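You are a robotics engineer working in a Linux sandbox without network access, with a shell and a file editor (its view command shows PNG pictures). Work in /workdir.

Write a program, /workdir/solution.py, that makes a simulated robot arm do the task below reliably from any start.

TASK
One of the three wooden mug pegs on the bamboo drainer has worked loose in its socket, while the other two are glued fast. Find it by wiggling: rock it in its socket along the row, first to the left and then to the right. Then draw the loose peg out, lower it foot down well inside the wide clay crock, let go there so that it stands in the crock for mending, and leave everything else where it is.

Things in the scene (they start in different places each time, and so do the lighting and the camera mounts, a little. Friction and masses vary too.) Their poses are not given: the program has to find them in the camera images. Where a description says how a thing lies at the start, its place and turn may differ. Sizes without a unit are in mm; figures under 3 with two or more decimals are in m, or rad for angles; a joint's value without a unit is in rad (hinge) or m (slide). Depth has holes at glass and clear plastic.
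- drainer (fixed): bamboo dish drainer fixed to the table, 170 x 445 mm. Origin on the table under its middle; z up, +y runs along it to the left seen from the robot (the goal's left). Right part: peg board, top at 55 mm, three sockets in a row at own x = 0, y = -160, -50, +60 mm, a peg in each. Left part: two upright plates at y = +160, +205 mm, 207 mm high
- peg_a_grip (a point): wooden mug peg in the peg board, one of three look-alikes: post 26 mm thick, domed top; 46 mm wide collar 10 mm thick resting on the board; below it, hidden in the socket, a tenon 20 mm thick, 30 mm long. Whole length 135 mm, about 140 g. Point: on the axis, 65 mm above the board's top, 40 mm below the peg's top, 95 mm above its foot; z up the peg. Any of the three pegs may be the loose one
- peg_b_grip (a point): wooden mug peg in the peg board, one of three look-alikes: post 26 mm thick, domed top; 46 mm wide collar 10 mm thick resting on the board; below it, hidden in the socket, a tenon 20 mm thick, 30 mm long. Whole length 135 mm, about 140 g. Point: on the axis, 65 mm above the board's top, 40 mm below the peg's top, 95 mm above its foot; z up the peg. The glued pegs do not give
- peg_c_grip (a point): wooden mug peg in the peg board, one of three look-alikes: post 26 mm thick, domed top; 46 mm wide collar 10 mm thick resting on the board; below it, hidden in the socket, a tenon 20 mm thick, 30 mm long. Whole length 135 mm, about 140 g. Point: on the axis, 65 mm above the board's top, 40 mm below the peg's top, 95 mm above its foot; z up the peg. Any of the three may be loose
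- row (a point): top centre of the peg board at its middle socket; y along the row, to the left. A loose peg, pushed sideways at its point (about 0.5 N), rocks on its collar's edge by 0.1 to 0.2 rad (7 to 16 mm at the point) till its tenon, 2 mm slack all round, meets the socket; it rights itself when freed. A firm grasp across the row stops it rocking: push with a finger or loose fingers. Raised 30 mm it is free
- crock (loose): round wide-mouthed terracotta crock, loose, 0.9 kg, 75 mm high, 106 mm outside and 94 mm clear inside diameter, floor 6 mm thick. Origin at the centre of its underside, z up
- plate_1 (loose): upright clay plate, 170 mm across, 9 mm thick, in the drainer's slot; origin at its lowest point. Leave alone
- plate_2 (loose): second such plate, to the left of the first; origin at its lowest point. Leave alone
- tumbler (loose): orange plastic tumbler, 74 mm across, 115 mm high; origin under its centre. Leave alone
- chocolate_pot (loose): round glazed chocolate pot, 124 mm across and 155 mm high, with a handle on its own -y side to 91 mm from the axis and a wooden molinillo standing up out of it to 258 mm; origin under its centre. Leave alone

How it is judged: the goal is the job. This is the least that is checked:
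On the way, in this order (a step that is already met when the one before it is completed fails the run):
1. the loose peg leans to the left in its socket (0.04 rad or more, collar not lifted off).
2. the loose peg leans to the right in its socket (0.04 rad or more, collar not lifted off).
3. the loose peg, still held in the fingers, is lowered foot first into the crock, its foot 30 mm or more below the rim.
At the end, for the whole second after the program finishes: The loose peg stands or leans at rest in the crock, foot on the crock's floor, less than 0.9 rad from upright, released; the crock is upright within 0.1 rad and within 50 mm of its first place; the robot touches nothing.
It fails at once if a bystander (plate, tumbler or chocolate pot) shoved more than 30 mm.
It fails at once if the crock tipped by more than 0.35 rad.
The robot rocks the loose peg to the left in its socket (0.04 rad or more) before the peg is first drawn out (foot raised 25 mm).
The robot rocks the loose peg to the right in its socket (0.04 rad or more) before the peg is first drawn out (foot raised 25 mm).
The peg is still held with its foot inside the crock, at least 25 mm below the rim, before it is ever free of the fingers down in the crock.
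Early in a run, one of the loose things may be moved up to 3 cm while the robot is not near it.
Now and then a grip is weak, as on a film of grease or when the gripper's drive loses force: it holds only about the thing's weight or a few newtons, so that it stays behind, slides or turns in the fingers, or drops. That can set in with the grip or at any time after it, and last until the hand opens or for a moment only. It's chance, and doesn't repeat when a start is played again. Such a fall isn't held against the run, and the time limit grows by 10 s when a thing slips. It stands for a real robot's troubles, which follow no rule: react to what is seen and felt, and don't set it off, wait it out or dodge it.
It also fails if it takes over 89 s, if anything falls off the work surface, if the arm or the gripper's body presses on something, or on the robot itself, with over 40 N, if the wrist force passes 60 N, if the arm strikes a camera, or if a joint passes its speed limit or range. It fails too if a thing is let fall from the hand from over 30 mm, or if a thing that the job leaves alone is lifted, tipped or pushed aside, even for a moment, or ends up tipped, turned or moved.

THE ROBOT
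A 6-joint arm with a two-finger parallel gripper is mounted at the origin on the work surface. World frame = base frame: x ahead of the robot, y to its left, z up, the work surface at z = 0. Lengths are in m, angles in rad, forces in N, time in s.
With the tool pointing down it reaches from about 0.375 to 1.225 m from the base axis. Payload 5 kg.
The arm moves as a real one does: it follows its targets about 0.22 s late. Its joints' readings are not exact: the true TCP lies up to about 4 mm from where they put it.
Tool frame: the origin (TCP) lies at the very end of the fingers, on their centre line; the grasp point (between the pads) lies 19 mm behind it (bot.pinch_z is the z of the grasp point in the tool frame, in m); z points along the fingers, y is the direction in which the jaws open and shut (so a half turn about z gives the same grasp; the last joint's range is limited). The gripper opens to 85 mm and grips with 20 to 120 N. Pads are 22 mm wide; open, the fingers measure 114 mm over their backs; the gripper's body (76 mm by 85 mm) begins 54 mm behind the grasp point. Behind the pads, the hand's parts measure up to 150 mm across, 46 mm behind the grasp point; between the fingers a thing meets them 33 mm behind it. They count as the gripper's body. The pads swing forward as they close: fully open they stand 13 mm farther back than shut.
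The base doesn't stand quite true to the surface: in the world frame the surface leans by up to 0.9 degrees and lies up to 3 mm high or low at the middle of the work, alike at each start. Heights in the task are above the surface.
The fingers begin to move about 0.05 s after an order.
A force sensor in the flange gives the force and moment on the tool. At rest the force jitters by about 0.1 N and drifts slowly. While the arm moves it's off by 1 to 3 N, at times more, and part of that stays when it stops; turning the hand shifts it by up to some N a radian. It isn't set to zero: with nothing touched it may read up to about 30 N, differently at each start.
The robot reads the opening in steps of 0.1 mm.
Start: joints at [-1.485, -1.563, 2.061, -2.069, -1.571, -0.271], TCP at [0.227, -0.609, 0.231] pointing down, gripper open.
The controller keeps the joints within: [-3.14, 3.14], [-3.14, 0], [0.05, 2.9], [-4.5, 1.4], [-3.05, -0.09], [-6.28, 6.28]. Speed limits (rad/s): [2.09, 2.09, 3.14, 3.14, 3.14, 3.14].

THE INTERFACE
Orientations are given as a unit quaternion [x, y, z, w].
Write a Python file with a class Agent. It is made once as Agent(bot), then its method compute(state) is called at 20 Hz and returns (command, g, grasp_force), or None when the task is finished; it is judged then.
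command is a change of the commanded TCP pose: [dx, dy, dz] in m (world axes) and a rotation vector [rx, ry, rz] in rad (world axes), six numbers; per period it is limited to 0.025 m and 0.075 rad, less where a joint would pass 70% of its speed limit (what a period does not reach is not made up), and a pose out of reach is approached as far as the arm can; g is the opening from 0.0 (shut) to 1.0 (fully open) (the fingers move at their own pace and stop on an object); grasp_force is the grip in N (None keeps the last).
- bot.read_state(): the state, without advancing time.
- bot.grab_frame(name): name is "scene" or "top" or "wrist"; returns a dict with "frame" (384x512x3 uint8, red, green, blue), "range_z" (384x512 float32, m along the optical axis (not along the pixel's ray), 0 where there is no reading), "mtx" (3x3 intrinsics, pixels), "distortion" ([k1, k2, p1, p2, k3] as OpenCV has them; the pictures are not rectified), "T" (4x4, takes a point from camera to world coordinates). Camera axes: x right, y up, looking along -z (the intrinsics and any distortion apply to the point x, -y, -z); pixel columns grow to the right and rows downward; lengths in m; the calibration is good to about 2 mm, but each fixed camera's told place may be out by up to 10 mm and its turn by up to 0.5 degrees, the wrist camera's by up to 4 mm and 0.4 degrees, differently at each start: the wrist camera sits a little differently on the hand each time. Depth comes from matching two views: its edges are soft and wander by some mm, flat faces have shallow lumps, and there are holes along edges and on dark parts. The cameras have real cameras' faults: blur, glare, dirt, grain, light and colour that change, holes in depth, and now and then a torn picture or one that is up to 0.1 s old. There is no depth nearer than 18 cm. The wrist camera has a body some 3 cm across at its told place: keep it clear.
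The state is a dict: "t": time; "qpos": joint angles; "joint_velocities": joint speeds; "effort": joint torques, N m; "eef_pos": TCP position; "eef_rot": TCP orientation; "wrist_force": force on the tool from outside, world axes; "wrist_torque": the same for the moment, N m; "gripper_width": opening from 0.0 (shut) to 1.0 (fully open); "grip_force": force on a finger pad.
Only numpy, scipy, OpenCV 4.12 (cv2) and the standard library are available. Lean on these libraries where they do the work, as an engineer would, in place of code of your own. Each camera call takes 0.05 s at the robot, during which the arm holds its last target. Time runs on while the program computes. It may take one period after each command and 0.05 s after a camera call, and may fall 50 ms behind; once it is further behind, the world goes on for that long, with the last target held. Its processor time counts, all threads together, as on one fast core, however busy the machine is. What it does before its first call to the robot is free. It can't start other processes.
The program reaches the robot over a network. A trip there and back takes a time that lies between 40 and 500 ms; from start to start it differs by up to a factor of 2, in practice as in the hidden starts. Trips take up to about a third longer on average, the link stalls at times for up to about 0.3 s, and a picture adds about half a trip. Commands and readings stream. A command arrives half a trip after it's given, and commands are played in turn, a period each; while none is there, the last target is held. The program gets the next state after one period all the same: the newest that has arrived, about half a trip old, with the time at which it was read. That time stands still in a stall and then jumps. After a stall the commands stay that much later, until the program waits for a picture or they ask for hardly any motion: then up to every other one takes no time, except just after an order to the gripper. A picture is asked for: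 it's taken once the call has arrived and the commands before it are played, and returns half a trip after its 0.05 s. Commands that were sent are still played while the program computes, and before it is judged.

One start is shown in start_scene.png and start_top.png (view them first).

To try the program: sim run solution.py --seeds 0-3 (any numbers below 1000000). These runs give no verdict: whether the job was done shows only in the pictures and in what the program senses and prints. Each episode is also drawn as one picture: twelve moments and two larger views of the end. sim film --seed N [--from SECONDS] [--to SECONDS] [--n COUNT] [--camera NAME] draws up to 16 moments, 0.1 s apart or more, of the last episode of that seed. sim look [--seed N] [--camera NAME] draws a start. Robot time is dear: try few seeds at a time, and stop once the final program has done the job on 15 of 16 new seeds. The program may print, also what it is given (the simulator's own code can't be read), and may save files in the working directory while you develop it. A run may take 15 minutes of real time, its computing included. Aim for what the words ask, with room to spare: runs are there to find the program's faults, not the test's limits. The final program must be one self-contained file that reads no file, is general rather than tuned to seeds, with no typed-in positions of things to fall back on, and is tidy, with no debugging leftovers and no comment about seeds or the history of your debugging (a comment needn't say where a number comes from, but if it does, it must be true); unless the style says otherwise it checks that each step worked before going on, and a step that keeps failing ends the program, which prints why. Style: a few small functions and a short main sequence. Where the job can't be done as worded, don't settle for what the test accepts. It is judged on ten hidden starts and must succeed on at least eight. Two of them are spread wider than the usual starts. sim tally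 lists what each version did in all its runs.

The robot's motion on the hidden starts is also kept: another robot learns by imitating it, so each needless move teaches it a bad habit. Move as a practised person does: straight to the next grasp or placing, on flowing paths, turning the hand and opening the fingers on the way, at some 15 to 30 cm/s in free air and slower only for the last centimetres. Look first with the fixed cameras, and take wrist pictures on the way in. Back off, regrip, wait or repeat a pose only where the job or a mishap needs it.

View /workdir/start_scene.png

View /workdir/start_top.png

```bash
cd /workdir; ls -la; sim --help; sim run --help; sim film --help; sim look --help; nproc; python3 -c "import numpy,scipy,cv2;print(numpy.__version__,scipy.__version__,cv2.__version__)"; python3 -c "import matplotlib"
```

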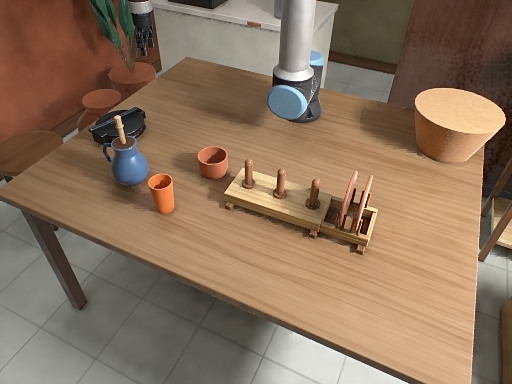

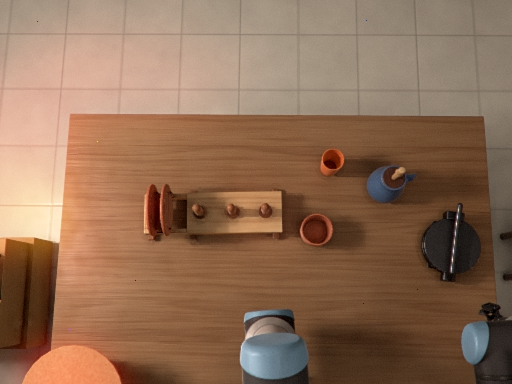

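```text
total 524
drwxr-xr-x  3 agent agent   4096 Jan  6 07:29 .
drwxr-xr-x 23 root  root    4096 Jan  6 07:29 ..
drwxr-xr-x  2 agent agent   4096 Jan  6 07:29 pics
-rw-r--r--  1 agent agent 255548 Jan  1  1970 start_scene.png
-rw-r--r--  1 agent agent 265382 Jan  1  1970 start_top.png
usage: sim [-h] {run,look,film,tally} ...

positional arguments:
  {run,look,film,tally}

options:
  -h, --help            show this help message and exit
usage: sim run [-h] [--seeds SEEDS] [--film] program

positional arguments:
  program

options:
  -h, --help     show this help message and exit
  --seeds SEEDS
  --film
usage: sim film [-h] [--seed SEED] [--from START] [--to STOP] [--n N]
                [--camera CAMERA]

options:
  -h, --help       show this help message and exit
  --seed SEED
  --from START
  --to STOP
  --n N
  --camera CAMERA
usage: sim look [-h] [--seed SEED] [--camera CAMERA]

options:
  -h, --help       show this help message and exit
  --seed SEED
  --camera CAMERA
4
2.3.5 1.16.1 4.12.0
Traceback (most recent call last):
  File "<string>", line 1, in <module>
    import matplotlib
ModuleNotFoundError: No module named 'matplotlib'
```

```bash
cd /workdir; mkdir -p dev data; cat > dev/probe.py <<'E'
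import numpy as np, pickle, time, os
class Agent:
    def __init__(s, bot):
        s.bot=bot; s.n=0
        print([a for a in dir(bot) if not a.startswith('_')], bot.pinch_z)
    def compute(s, st):
        print(st)
        d={'st':st}
        for k in ['top','scene','wrist','top','scene']:
            f=s.bot.grab_frame(k); d.setdefault(k,[]).append(f); print(k,s.bot.read_state()['t'])
        for k in ['top','scene','wrist']: print(k,d[k][0]['T'],d[k][0]['mtx'],d[k][0]['distortion'], d[k][0].keys())
        pickle.dump(d,open('data/p_%d.pkl'%len(os.listdir('data')),'wb'))
        return None
E
sim run dev/probe.py --seeds 0; ls data pics; for s in 1 2 3; do sim look --seed $s --camera top; done
```

```text
seed 0: ran (2.64 s)
  peaks (forces smoothed over 0.04 s; joint_speed as a share of its limit): {'wrist_N': 0.02, 'joint_speed': 0.0}
  printed:
    ['Unreachable', 'grab_frame', 'pinch_z', 'read_state'] -0.0187
    {'t': 0.0, 'qpos': array([-1.48501812, -1.5633099 ,  2.06123441, -2.06879293, -1.57079975,
           -0.27104709]), 'joint_velocities': array([ 0.0015614 , -0.0006442 , -0.00221075, -0.00171701, -0.00135992,
           -0.00011737]), 'effort': array([-6.11719096e-01, -4.12502797e+01, -4.16315848e+01, -4.12081861e+00,
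           -1.44509334e-02,  1.45888417e-03]), 'eef_pos': array([ 0.22701431, -0.60906712,  0.23133011]), 'eef_rot': array([ 8.21371190e-01, -5.70394045e-01,  2.17053705e-05,  2.88308802e-05]), 'wrist_force': array([  4.87850291,   9.13473245, -15.28525492]), 'wrist_torque': array([ 0.29767836, -0.01937653,  0.08412353]), 'grip_force': 0.0, 'gripper_width': 0.9998360655737705}
    top 0.1917
    scene 0.45
    wrist 0.7167
    top 0.9917
    scene 1.275
    top [[-0.01011051  0.98194953 -0.18887271  0.29639917]
     [-0.99991169 -0.01155729 -0.00656025  0.01128915]
     [-0.0086247   0.1887897   0.98197967  1.65813704]
     [ 0.          0.          0.          1.        ]] [[486.72         0.         260.40666667]
     [  0.         486.72       207.5       ]
     [  0.           0.           1.        ]] [-0.0055  0.      0.      0.      0.    ] dict_keys(['frame', 'range_z', 'mtx', 'distortion', 'T'])
    scene [[-0.41854515 -0.60738651  0.67520485  1.44608087]
     [ 0.90806196 -0.29264682  0.29963529  0.42473268]
     [ 0.01560212  0.73853874  0.67403049  0.95567969]
     [ 0.          0.          0.          1.        ]] [[394.696   0.    253.036]
     [  0.    394.696 173.66 ]
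     [  0.      0.      1.   ]] [0. 0. 0. 0. 0.] dict_keys(['frame', 'range_z', 'mtx', 'distortion', 'T'])
    wrist [[-0.93737881  0.33153592  0.10679375  0.25782725]
     [-0.34830856 -0.89094167 -0.29138305 -0.68349327]
     [-0.00145695 -0.31033348  0.95062664  0.37434608]
     [ 0.          0.          0.          1.        ]] [[214.81066667   0.         255.5       ]
     [  0.         214.81066667 191.5       ]
     [  0.           0.           1.        ]] [0. 0. 0. 0. 0.] dict_keys(['frame', 'range_z', 'mtx', 'distortion', 'T'])
1 run
data:
p_0.pkl

pics:
picture: /workdir/pics/look_1.png
picture: /workdir/pics/look_2.png
picture: /workdir/pics/look_3.png
```

```bash
cd /workdir; sim run dev/probe.py --seeds 1-11 | grep -E "^seed|^    (top|scene|wrist) [0-9]" | tr '\n' ' '; ls data pics; cat > dev/mont.py <<'E'
import pickle,cv2,numpy as np
for cam in ['top','scene']:
    ims=[pickle.load(open(f'data/p_{i}.pkl','rb'))[cam][0]['frame'][:,:,::-1] for i in range(12)]
    cv2.imwrite(f'pics/m_{cam}.png',np.vstack([np.hstack(ims[i:i+3]) for i in range(0,12,3)]))
E
python3 dev/mont.py
```

View /workdir/pics/m_top.png

View /workdir/pics/m_scene.png

```text
seed 1: ran (2.18 s)     top 0.125     scene 0.3083     wrist 0.5     top 0.6583     scene 0.8417 seed 2: ran (2.35 s)     top 0.2333     scene 0.425     wrist 0.6333     top 0.8083     scene 1.0083 seed 3: ran (2.53 s)     top 0.175     scene 0.45     wrist 0.6833     top 0.925     scene 1.1667 seed 4: ran (2.48 s)     top 0.1833     scene 0.4     wrist 0.6083     top 0.8667     scene 1.125 seed 5: ran (2.64 s)     top 0.1167     scene 0.525     wrist 0.775     top 1.025     scene 1.2417 seed 6: ran (2.6 s)     top 0.175     scene 0.4083     wrist 0.6417     top 0.875     scene 1.2417 seed 7: ran (2.15 s)     top 0.1167     scene 0.3083     wrist 0.4667     top 0.6417     scene 0.8167 seed 8: ran (2.23 s)     top 0.15     scene 0.3333     wrist 0.5167     top 0.7167     scene 0.8917 seed 9: ran (2.16 s)     top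 0.125     scene 0.2833     wrist 0.4417     top 0.625     scene 0.825 seed 10: ran (2.14 s)     top 0.1333     scene 0.3     wrist 0.4667     top 0.65     scene 0.8083 seed 11: ran (2.58 s)     top 0.1917     scene 0.45     wrist 0.6917     top 0.9583     scene 1.1917 data:
p_0.pkl
p_1.pkl
p_10.pkl
p_11.pkl
p_2.pkl
p_3.pkl
p_4.pkl
p_5.pkl
p_6.pkl
p_7.pkl
p_8.pkl
p_9.pkl

pics:
look_1.png
look_2.png
look_3.png
```

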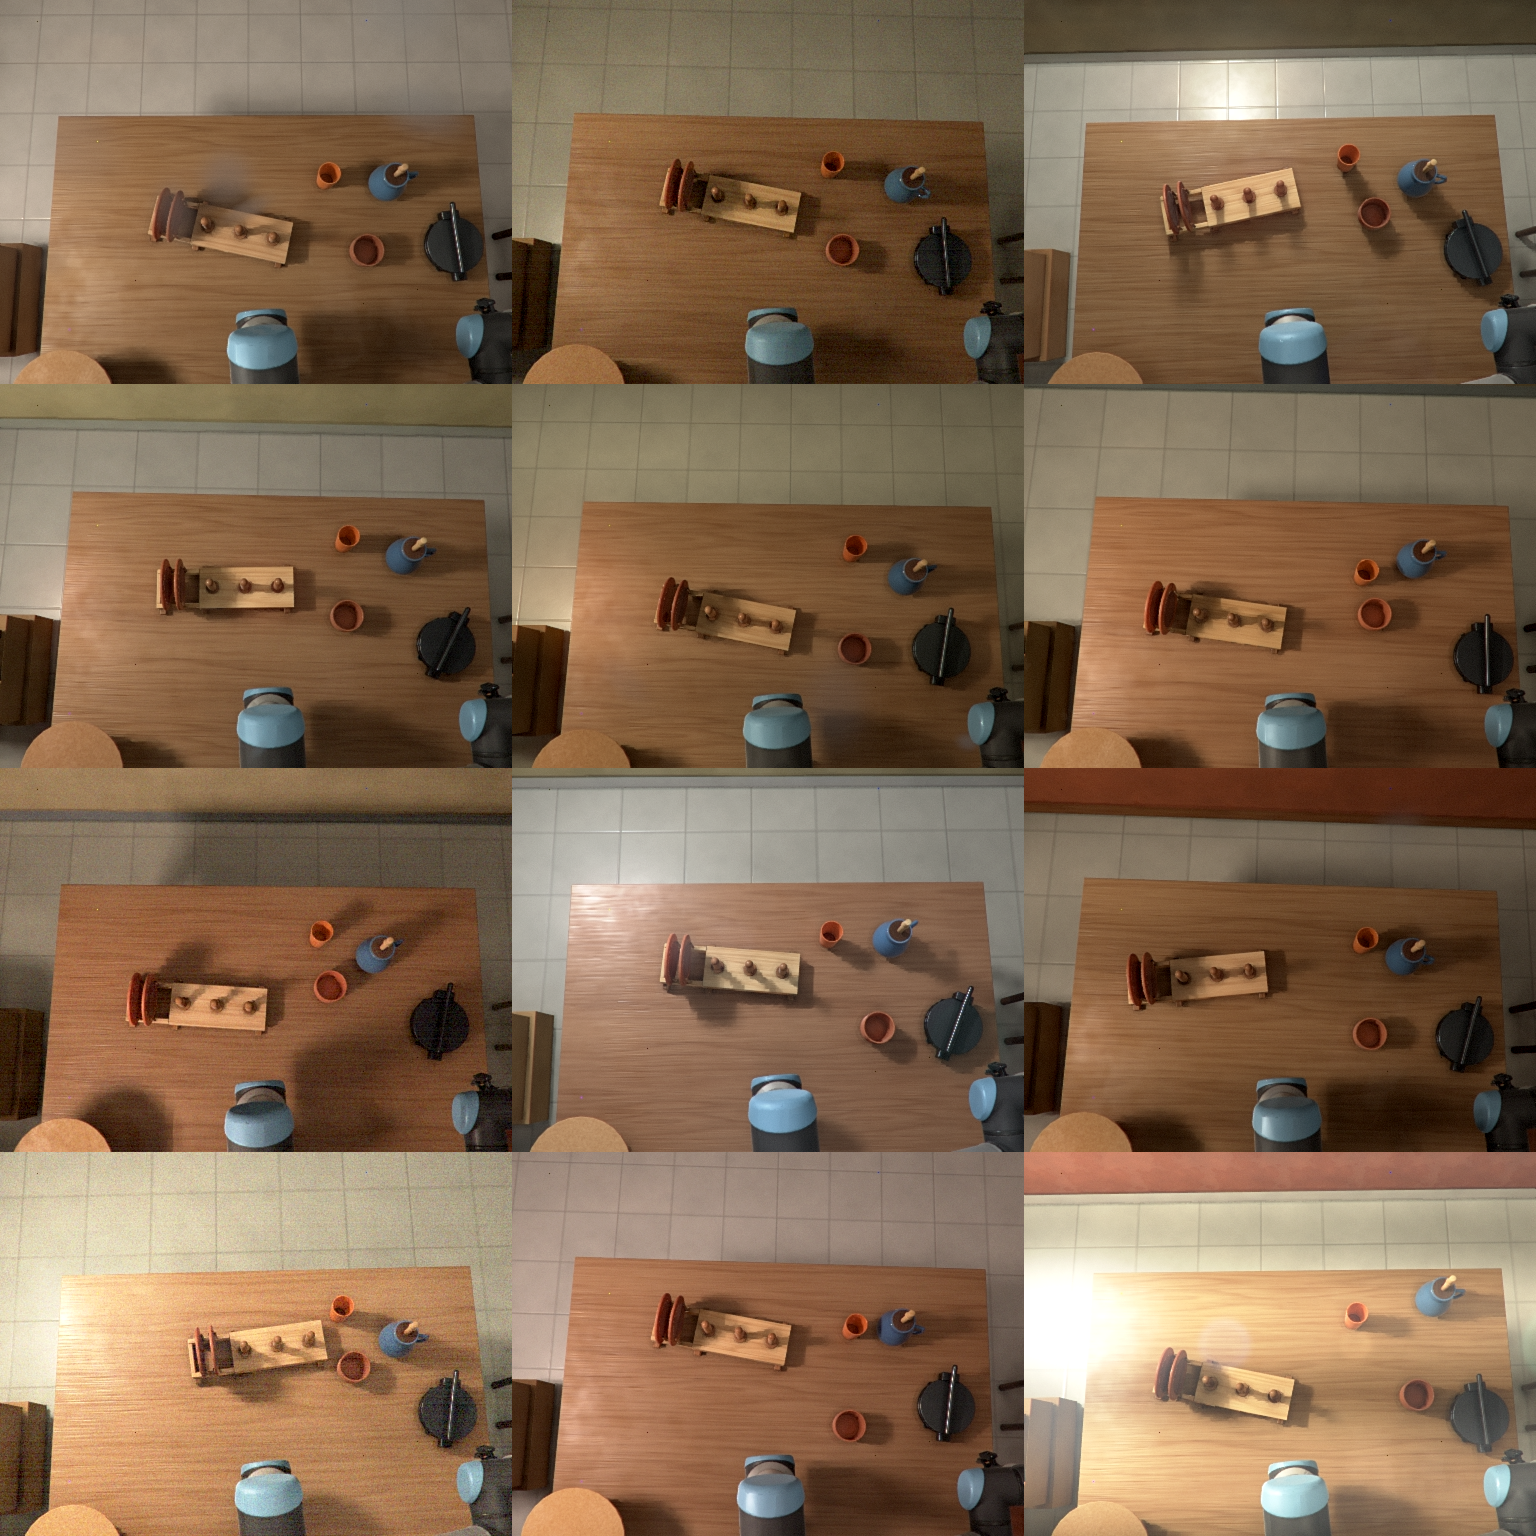

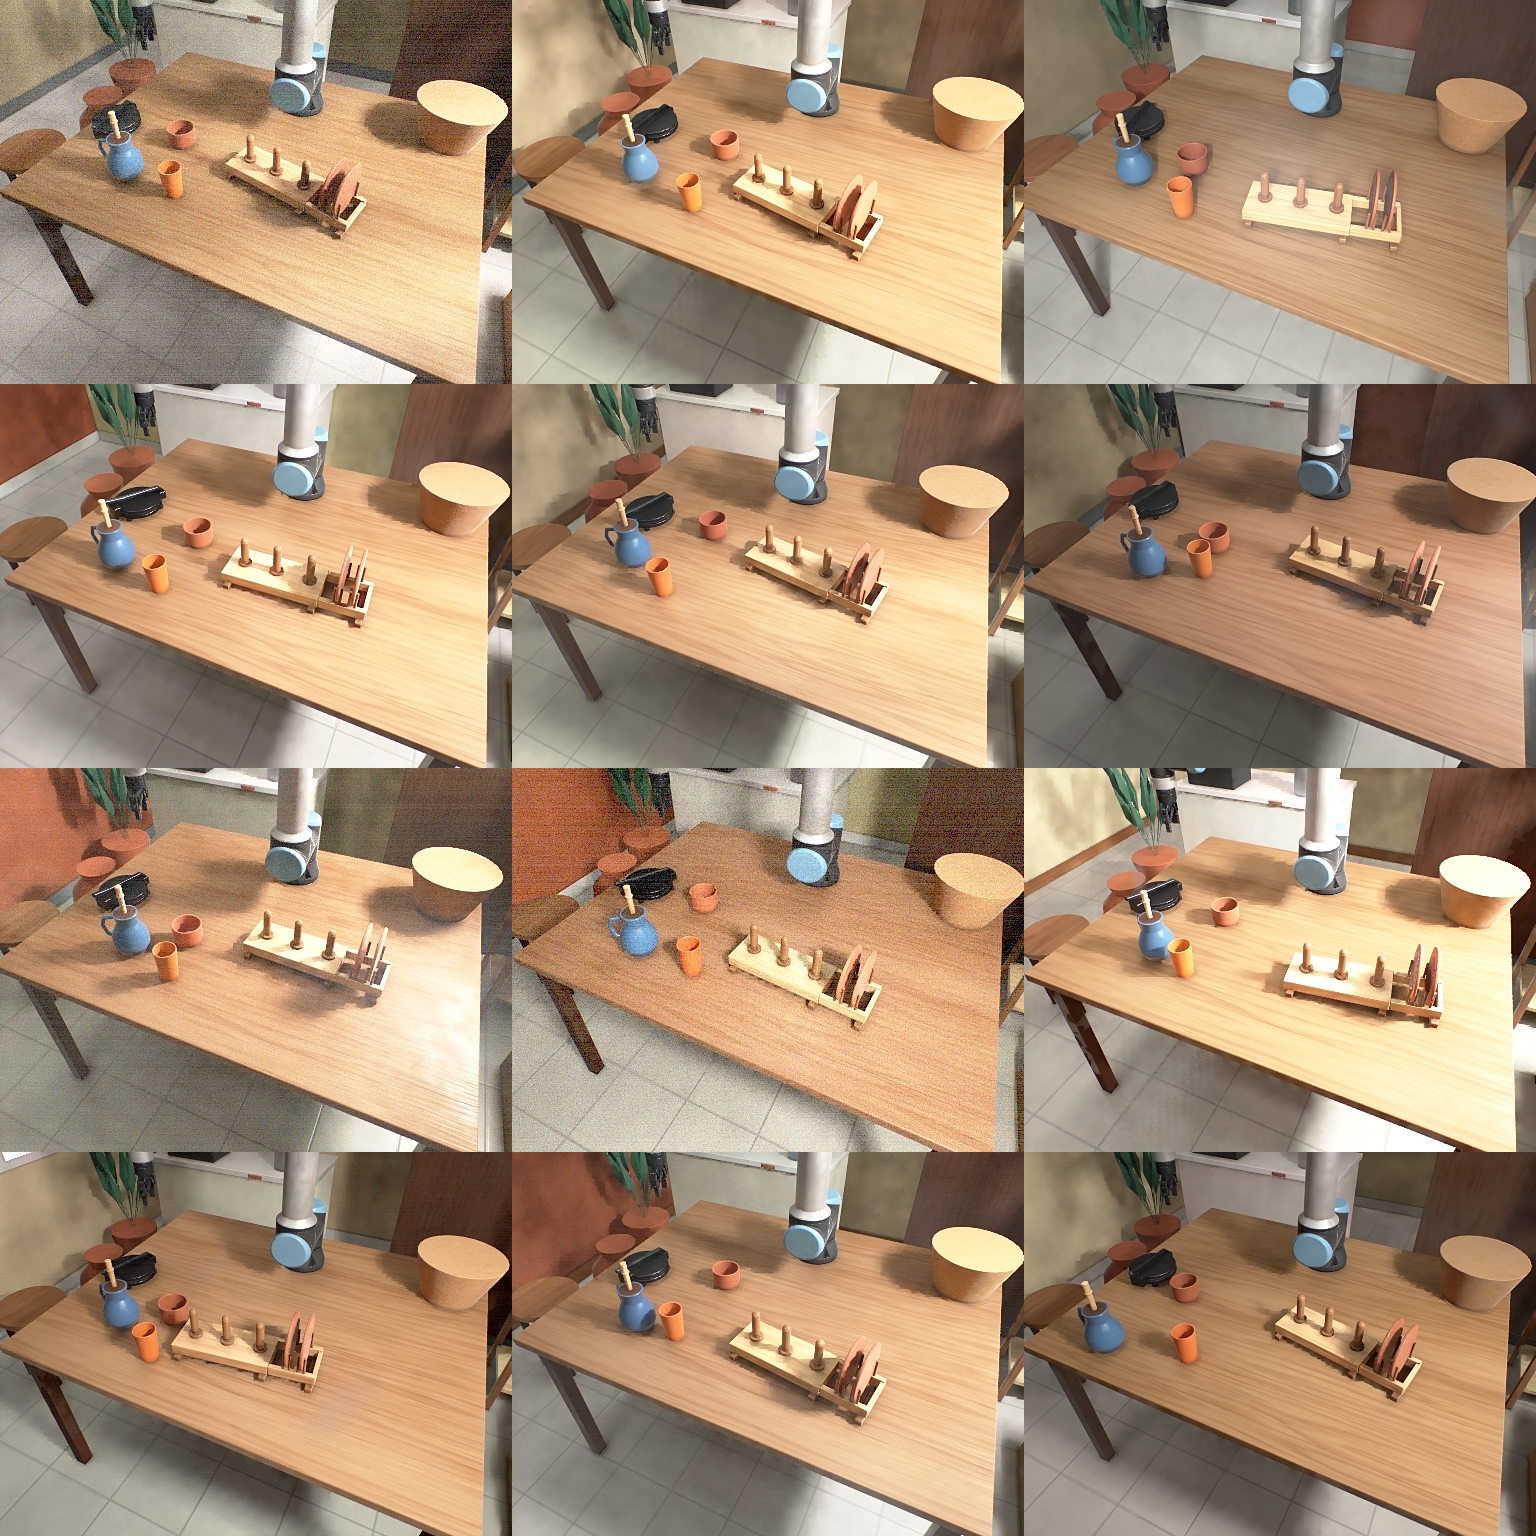

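```bash
cd /workdir; cat > dev/u.py <<'E'
import pickle,cv2,numpy as np
def cloud(f):
    z=f['range_z']; v,u=np.mgrid[:z.shape[0],:z.shape[1]]
    n=cv2.undistortPoints(np.stack([u,v],-1).reshape(-1,1,2).astype(np.float32),np.array(f['mtx']),np.array(f['distortion'])).reshape(*z.shape,2)
    p=np.stack([n[...,0]*z,-n[...,1]*z,-z],-1)
    P=p@f['T'][:3,:3].T+f['T'][:3,3]
    P[z<=0]=np.nan
    return P
def col(h,lo=-0.02,hi=0.22):
    im=cv2.applyColorMap(np.clip(np.nan_to_num((h-lo)/(hi-lo))*255,0,255).astype(np.uint8),cv2.COLORMAP_TURBO); im[np.isnan(h)]=0; return im
def hmap(P,x0=0.3,x1=1.0,y0=-0.65,y1=0.55,r=0.002):
    P=P.reshape(-1,3);P=P[~np.isnan(P[:,0])]
    H=np.full((int((x1-x0)/r),int((y1-y0)/r)),-1.)
    i=((x1-P[:,0])/r).astype(int);j=((y1-P[:,1])/r).astype(int)
    k=(i>=0)&(i<H.shape[0])&(j>=0)&(j<H.shape[1])
    np.maximum.at(H,(i[k],j[k]),P[k,2]);H[H==-1]=np.nan
    return H
E
cat > dev/v.py <<'E'
from u import *
rows=[]
for i in [0,5,11]:
    d=pickle.load(open(f'data/p_{i}.pkl','rb'))
    a=col(cloud(d['top'][0])[...,2])[110:290,110:470]; b=col(cloud(d['scene'][0])[...,2])[80:260,60:420]
    rows.append(cv2.resize(np.hstack([a,b]),None,fx=2.5,fy=2.5,interpolation=cv2.INTER_NEAREST))
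cv2.imwrite('pics/a.png',np.vstack(rows))
d=pickle.load(open(f'data/p_0.pkl','rb'))
f=d['wrist'][0]
cv2.imwrite('pics/b.png',np.hstack([f['frame'][:,:,::-1],col(cloud(f)[...,2])]))
from scipy.spatial.transform import Rotation as R
st=d['st'];Rm=R.from_quat(st['eef_rot']).as_matrix()
print(Rm, Rm.T@(f['T'][:3,3]-st['eef_pos']), Rm.T@f['T'][:3,:3])
E
python3 dev/v.py
```

View /workdir/pics/a.png

View /workdir/pics/b.png

```text
[[ 3.49301267e-01 -9.37010472e-01  2.76640724e-06]
 [-9.37010470e-01 -3.49301266e-01 -7.21229369e-05]
 [ 6.85462567e-05  2.26004807e-05 -9.99999997e-01]] [ 0.08051088 -0.00287167 -0.14301052] [[-1.05894070e-03  9.50606322e-01  3.10397325e-01]
 [ 9.99998345e-01  5.47408912e-04  1.73509412e-03]
 [ 1.47947718e-03  3.10398649e-01 -9.50605328e-01]]
```

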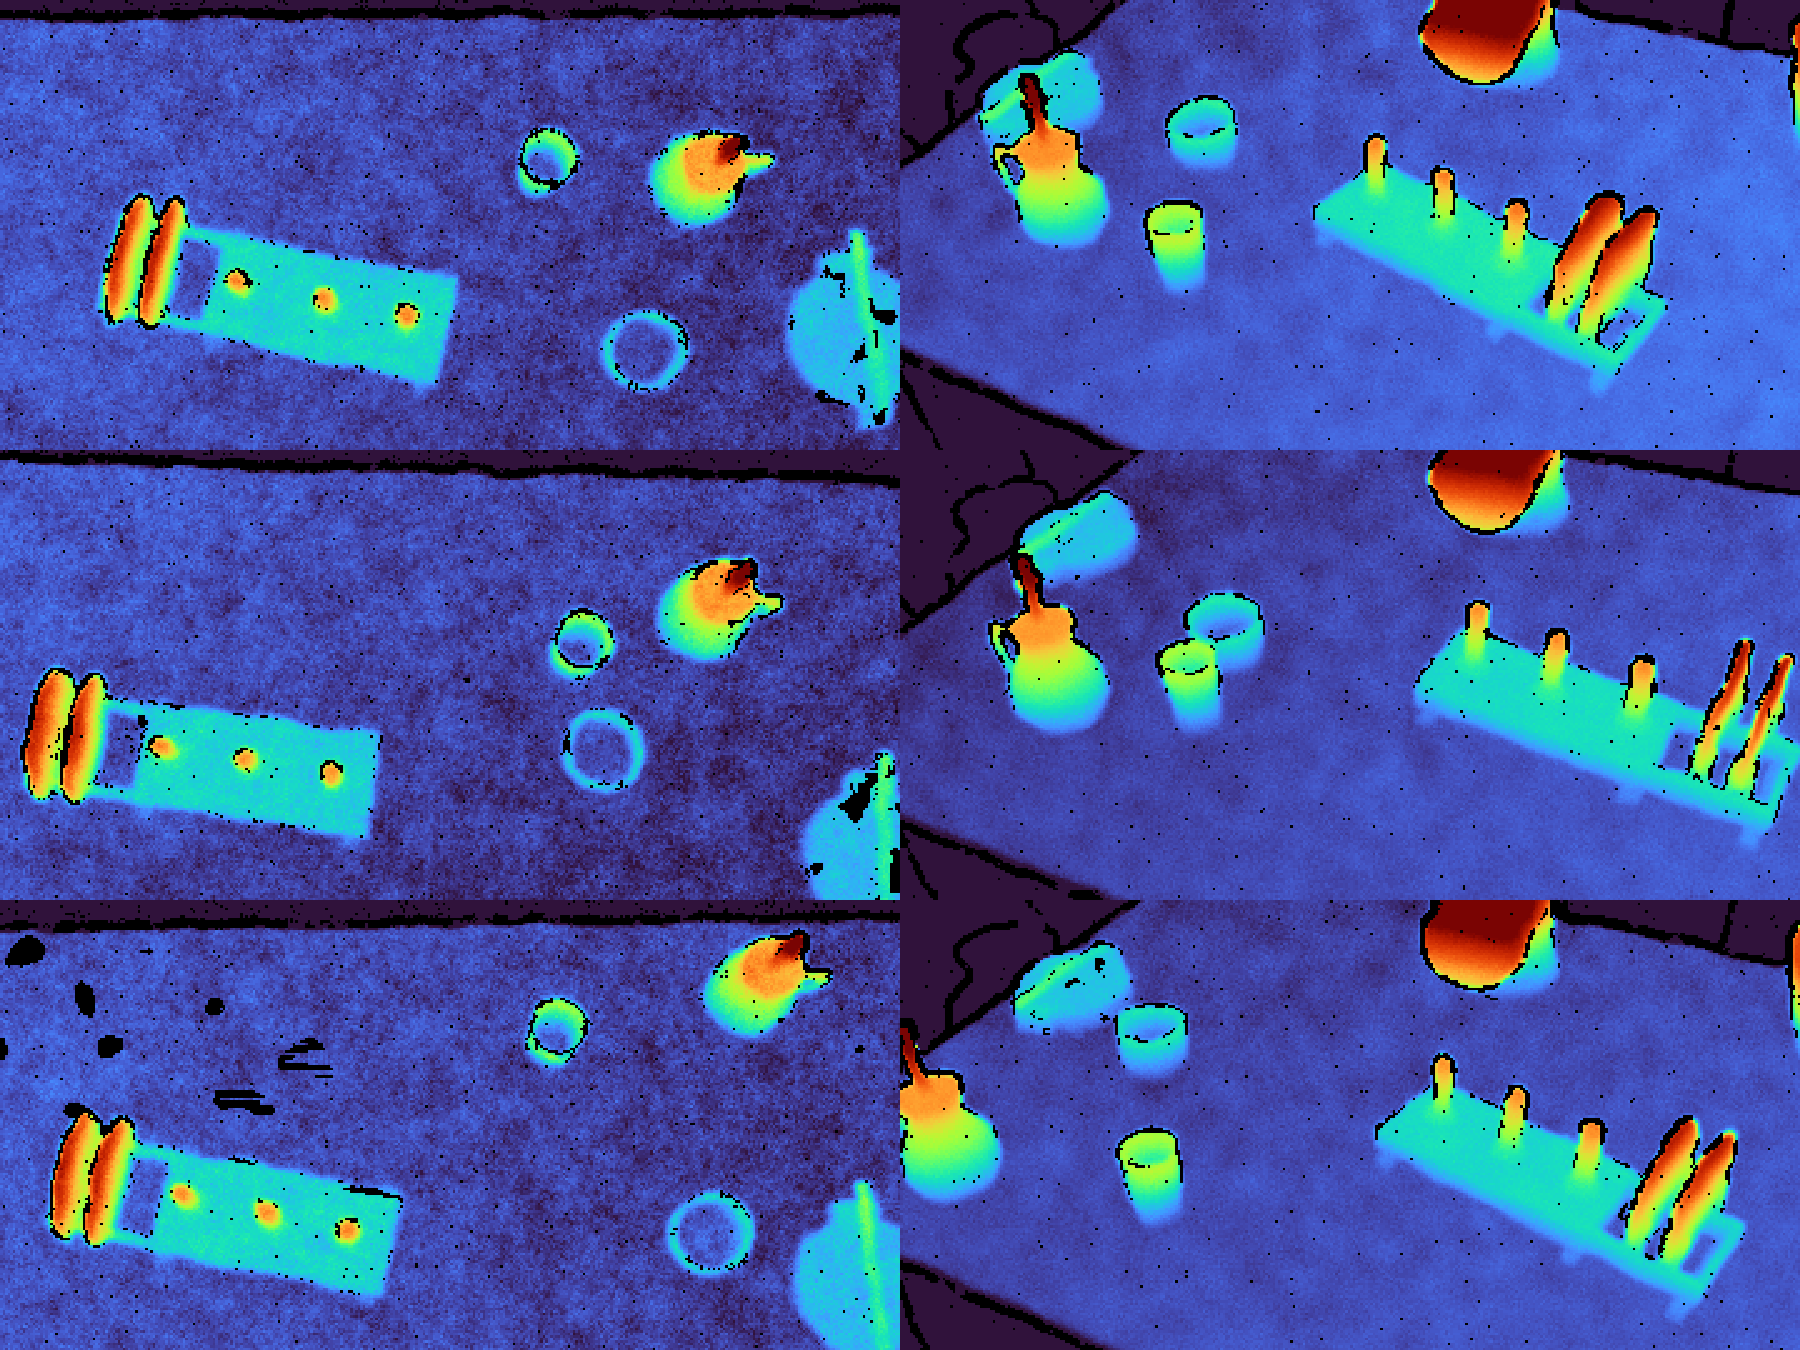

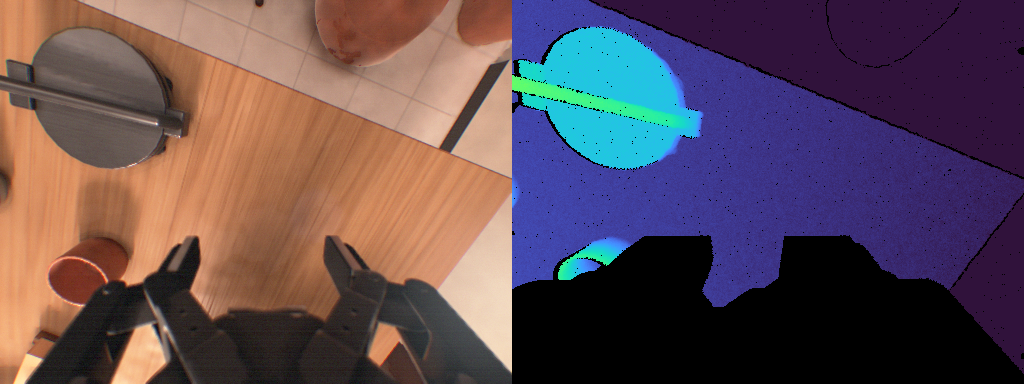

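```bash
cd /workdir; cat > dev/per.py <<'E'
import itertools
import cv2, numpy as np
from scipy import ndimage, optimize
BOARD=0.055; PEG_TOP=0.160; PITCH=0.110; CELL=0.004
def cloud(shot):
    v,u=np.nonzero(shot['range_z']>0)
    z=shot['range_z'][v,u]
    pix=np.stack([u,v],-1).astype(np.float32)[:,None]
    n=cv2.undistortPoints(pix,np.asarray(shot['mtx']),np.asarray(shot['distortion']))[:,0]
    T=np.asarray(shot['T'])
    p=np.stack([n[:,0]*z,-n[:,1]*z,-z],-1)@T[:3,:3].T+T[:3,3]
    r=np.hypot(p[:,0],p[:,1])
    return p[(r>0.3)&(r<1.25)&(p[:,2]>-0.05)&(p[:,2]<0.35)]
def level(p):
    q=p[::15]; A=np.c_[q[:,:2],np.ones(len(q))]
    plane=np.zeros(3)
    for tol in (0.03,0.015,0.008,0.006):
        k=np.abs(q[:,2]-A@plane)<tol
        plane=np.linalg.lstsq(A[k],q[k,2],rcond=None)[0]
    return np.c_[p[:,:2],p[:,2]-p[:,:2]@plane[:2]-plane[2]],plane
def raster(xy,lo,shape):
    ij=((xy-lo)/CELL).astype(int); g=np.zeros(shape,np.uint8); g[ij[:,0],ij[:,1]]=1
    return g,ij
def clusters(p):
    ij=((p[:,:2]-p[:,:2].min(0))/CELL).astype(int)+2
    g=np.zeros(ij.max(0)+3,np.uint8); g[tuple(ij.T)]=1
    n,lab=cv2.connectedComponents(cv2.dilate(g,np.ones((3,3),np.uint8)))
    l=lab[tuple(ij.T)]
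    return [p[l==i] for i in range(1,n)]
def find_row(p):
    posts=[np.median(c[:,:2],0) for c in clusters(p[p[:,2]>0.115]) if len(c)>=6 and np.ptp(c[:,:2],axis=0).max()<0.055 and 0.13<c[:,2].max()<0.185]
    best=None
    for t in itertools.combinations(sorted(posts,key=lambda c:c[1]),3):
        t=np.array(t); left=(t[2]-t[0])/np.linalg.norm(t[2]-t[0])
        row=t.mean(0)+np.outer([-PITCH,0,PITCH],left)
        e=np.abs(row-t).max()
        if e<0.012 and (best is None or e<best[0]): best=e,row
    return best
def find_crock(p):
    lo=p[:,:2].min(0); ij=((p[:,:2]-lo)/CELL).astype(int)
    H=np.zeros(ij.max(0)+1,np.float32); np.maximum.at(H,tuple(ij.T),p[:,2])
    H=cv2.dilate(H,np.ones((2,2),np.uint8))
    r=np.hypot(*np.mgrid[-20:21,-20:21])*CELL
    def share(mask,a,b):
        k=((r>=a)&(r<b)).astype(np.float32); return cv2.filter2D(mask.astype(np.float32),-1,k/k.sum())
    s=share((H>0.025)&(H<0.09),0.045,0.055)-share(H>0.025,0,0.033)-share(H>0.025,0.066,0.078)
    i=np.unravel_index(s.argmax(),s.shape); c=lo+np.array(i)*CELL
    sc=s.max(); cv2.circle(s,i[::-1],15,0,-1)
    return c,sc,s.max()
if __name__=='__main__':
    import pickle,time
    np.set_printoptions(precision=4,suppress=True,linewidth=200)
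    for i in range(12):
        d=pickle.load(open(f'data/p_{i}.pkl','rb'))
        for cam in ['top','scene']:
            t=time.time();p,pl=level(cloud(d[cam][0])); r=find_row(p); c=find_crock(p)
            tall=p[(p[:,2]>0.22)&(p[:,0]>0.5)&(p[:,1]<-0.1)]
            print(i,cam,pl,None if r is None else (round(r[0],4),r[1][[0,2]].ravel()),c[0],np.round(c[1:],2),'mol',np.median(tall,0)[:2]-c[0],round(time.time()-t,3))
E
python3 dev/per.py
```

```text
0 top [ 0.0058  0.0106 -0.0062] (np.float64(0.0024), array([ 0.4959, -0.0165,  0.5419,  0.1986])) [ 0.4612 -0.3331] [0.97 0.16] mol [ 0.224  -0.0743] 0.061
0 scene [0.0009 0.0153 0.0045] (np.float64(0.0017), array([ 0.4904, -0.0139,  0.5384,  0.2008])) [ 0.4448 -0.3282] [0.55 0.13] mol [ 0.2326 -0.0817] 0.082
1 top [ 0.0115  0.0102 -0.0032] (np.float64(0.0026), array([ 0.6002, -0.0061,  0.6413,  0.21  ])) [ 0.4739 -0.2138] [0.96 0.14] mol [ 0.2226 -0.2112] 0.058
1 scene [ 0.0073  0.0177 -0.0145] (np.float64(0.0012), array([0.6011, 0.0023, 0.6408, 0.2187])) [ 0.4552 -0.2052] [0.62 0.15] mol [ 0.2353 -0.2122] 0.092
2 top [ 0.0041  0.0171 -0.0091] (np.float64(0.0012), array([0.6559, 0.0554, 0.613 , 0.2712])) [ 0.574  -0.2611] [0.96 0.12] mol [ 0.1129 -0.149 ] 0.064
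2 scene [ 0.0093  0.0131 -0.0148] (np.float64(0.0014), array([0.6796, 0.0437, 0.6357, 0.2593])) [ 0.5821 -0.2791] [0.58 0.18] mol [ 0.1223 -0.1458] 0.093
3 top [0.0057 0.0034 0.0018] (np.float64(0.004), array([ 0.5989, -0.0141,  0.5902,  0.2057])) [ 0.5073 -0.2554] [0.93 0.14] mol [ 0.2043 -0.1881] 0.062
3 scene [ 0.0088  0.0061 -0.0143] (np.float64(0.0016), array([ 0.6097, -0.0034,  0.6016,  0.2165])) [ 0.5063 -0.2445] [0.66 0.13] mol [ 0.215  -0.2017] 0.078
4 top [ 0.0043  0.009  -0.0178] (np.float64(0.0019), array([0.4778, 0.0303, 0.5195, 0.2463])) [ 0.4088 -0.2381] [0.98 0.14] mol [ 0.2476 -0.1807] 0.057
4 scene [0.0025 0.0103 0.0076] (np.float64(0.0036), array([0.4941, 0.0312, 0.5354, 0.2473])) [ 0.4197 -0.2315] [0.53 0.14] mol [ 0.2526 -0.1805] 0.083
5 top [ 0.0136  0.0086 -0.0122] (np.float64(0.002), array([0.4804, 0.0981, 0.5091, 0.3162])) [ 0.5374 -0.2613] [0.95 0.13] mol [ 0.1891 -0.1347] 0.059
5 scene [ 0.0022  0.0107 -0.0027] (np.float64(0.0024), array([0.4822, 0.1117, 0.5126, 0.3296])) [ 0.5185 -0.2497] [0.56 0.16] mol [ 0.1958 -0.1379] 0.085
6 top [ 0.0076  0.0027 -0.0003] (np.float64(0.0023), array([0.492 , 0.0517, 0.5055, 0.2713])) [ 0.5758 -0.2204] [0.97 0.12] mol [ 0.1064 -0.1457] 0.058
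6 scene [ 0.0105  0.0096 -0.0099] (np.float64(0.0016), array([0.5112, 0.0582, 0.523 , 0.2778])) [ 0.5803 -0.2166] [0.52 0.15] mol [ 0.1157 -0.1487] 0.084
7 top [ 0.0061  0.0082 -0.0166] (np.float64(0.0036), array([ 0.6066, -0.0098,  0.6259,  0.2094])) [ 0.4163 -0.3249] [0.94 0.13] mol [ 0.2994 -0.0586] 0.052
7 scene [0.0032 0.0055 0.002 ] None [ 0.4189 -0.3273] [0.54 0.15] mol [ 0.3116 -0.0598] 0.08
8 top [ 0.0071  0.0086 -0.0026] (np.float64(0.0025), array([0.607, 0.13 , 0.577, 0.348])) [ 0.4165 -0.2771] [0.98 0.14] mol [ 0.2577 -0.1177] 0.054
8 scene [ 0.0118  0.0028 -0.012 ] None [ 0.422  -0.2724] [0.58 0.19] mol [ 0.2654 -0.121 ] 0.082
9 top [ 0.0085  0.0081 -0.0103] (np.float64(0.0015), array([ 0.6717, -0.1351,  0.6468,  0.0834])) [ 0.587 -0.29 ] [0.95 0.16] mol [ 0.0843 -0.155 ] 0.057
9 scene [ 0.0097  0.0151 -0.0118] (np.float64(0.0019), array([ 0.6684, -0.1297,  0.6432,  0.0889])) [ 0.5673 -0.2822] [0.61 0.18] mol [ 0.0935 -0.1587] 0.079
10 top [ 0.0044  0.0146 -0.0104] (np.float64(0.0026), array([0.6352, 0.0269, 0.6749, 0.2433])) [ 0.3608 -0.2395] [0.98 0.14] mol [ 0.3374 -0.1599] 0.066
10 scene [ 0.011   0.0128 -0.0114] (np.float64(0.0029), array([0.6531, 0.0356, 0.6867, 0.253 ])) [ 0.3665 -0.2298] [0.54 0.25] mol [ 0.3408 -0.1604] 0.085
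11 top [ 0.003   0.008  -0.0043] (np.float64(0.0017), array([0.4628, 0.0784, 0.5117, 0.2929])) [ 0.4709 -0.4071] [0.93 0.12] mol [ 0.334 -0.072] 0.063
11 scene [ 0.0035  0.0069 -0.0028] None [ 0.4786 -0.409 ] [0.54 0.15] mol [ 0.3406 -0.0753] 0.087
```

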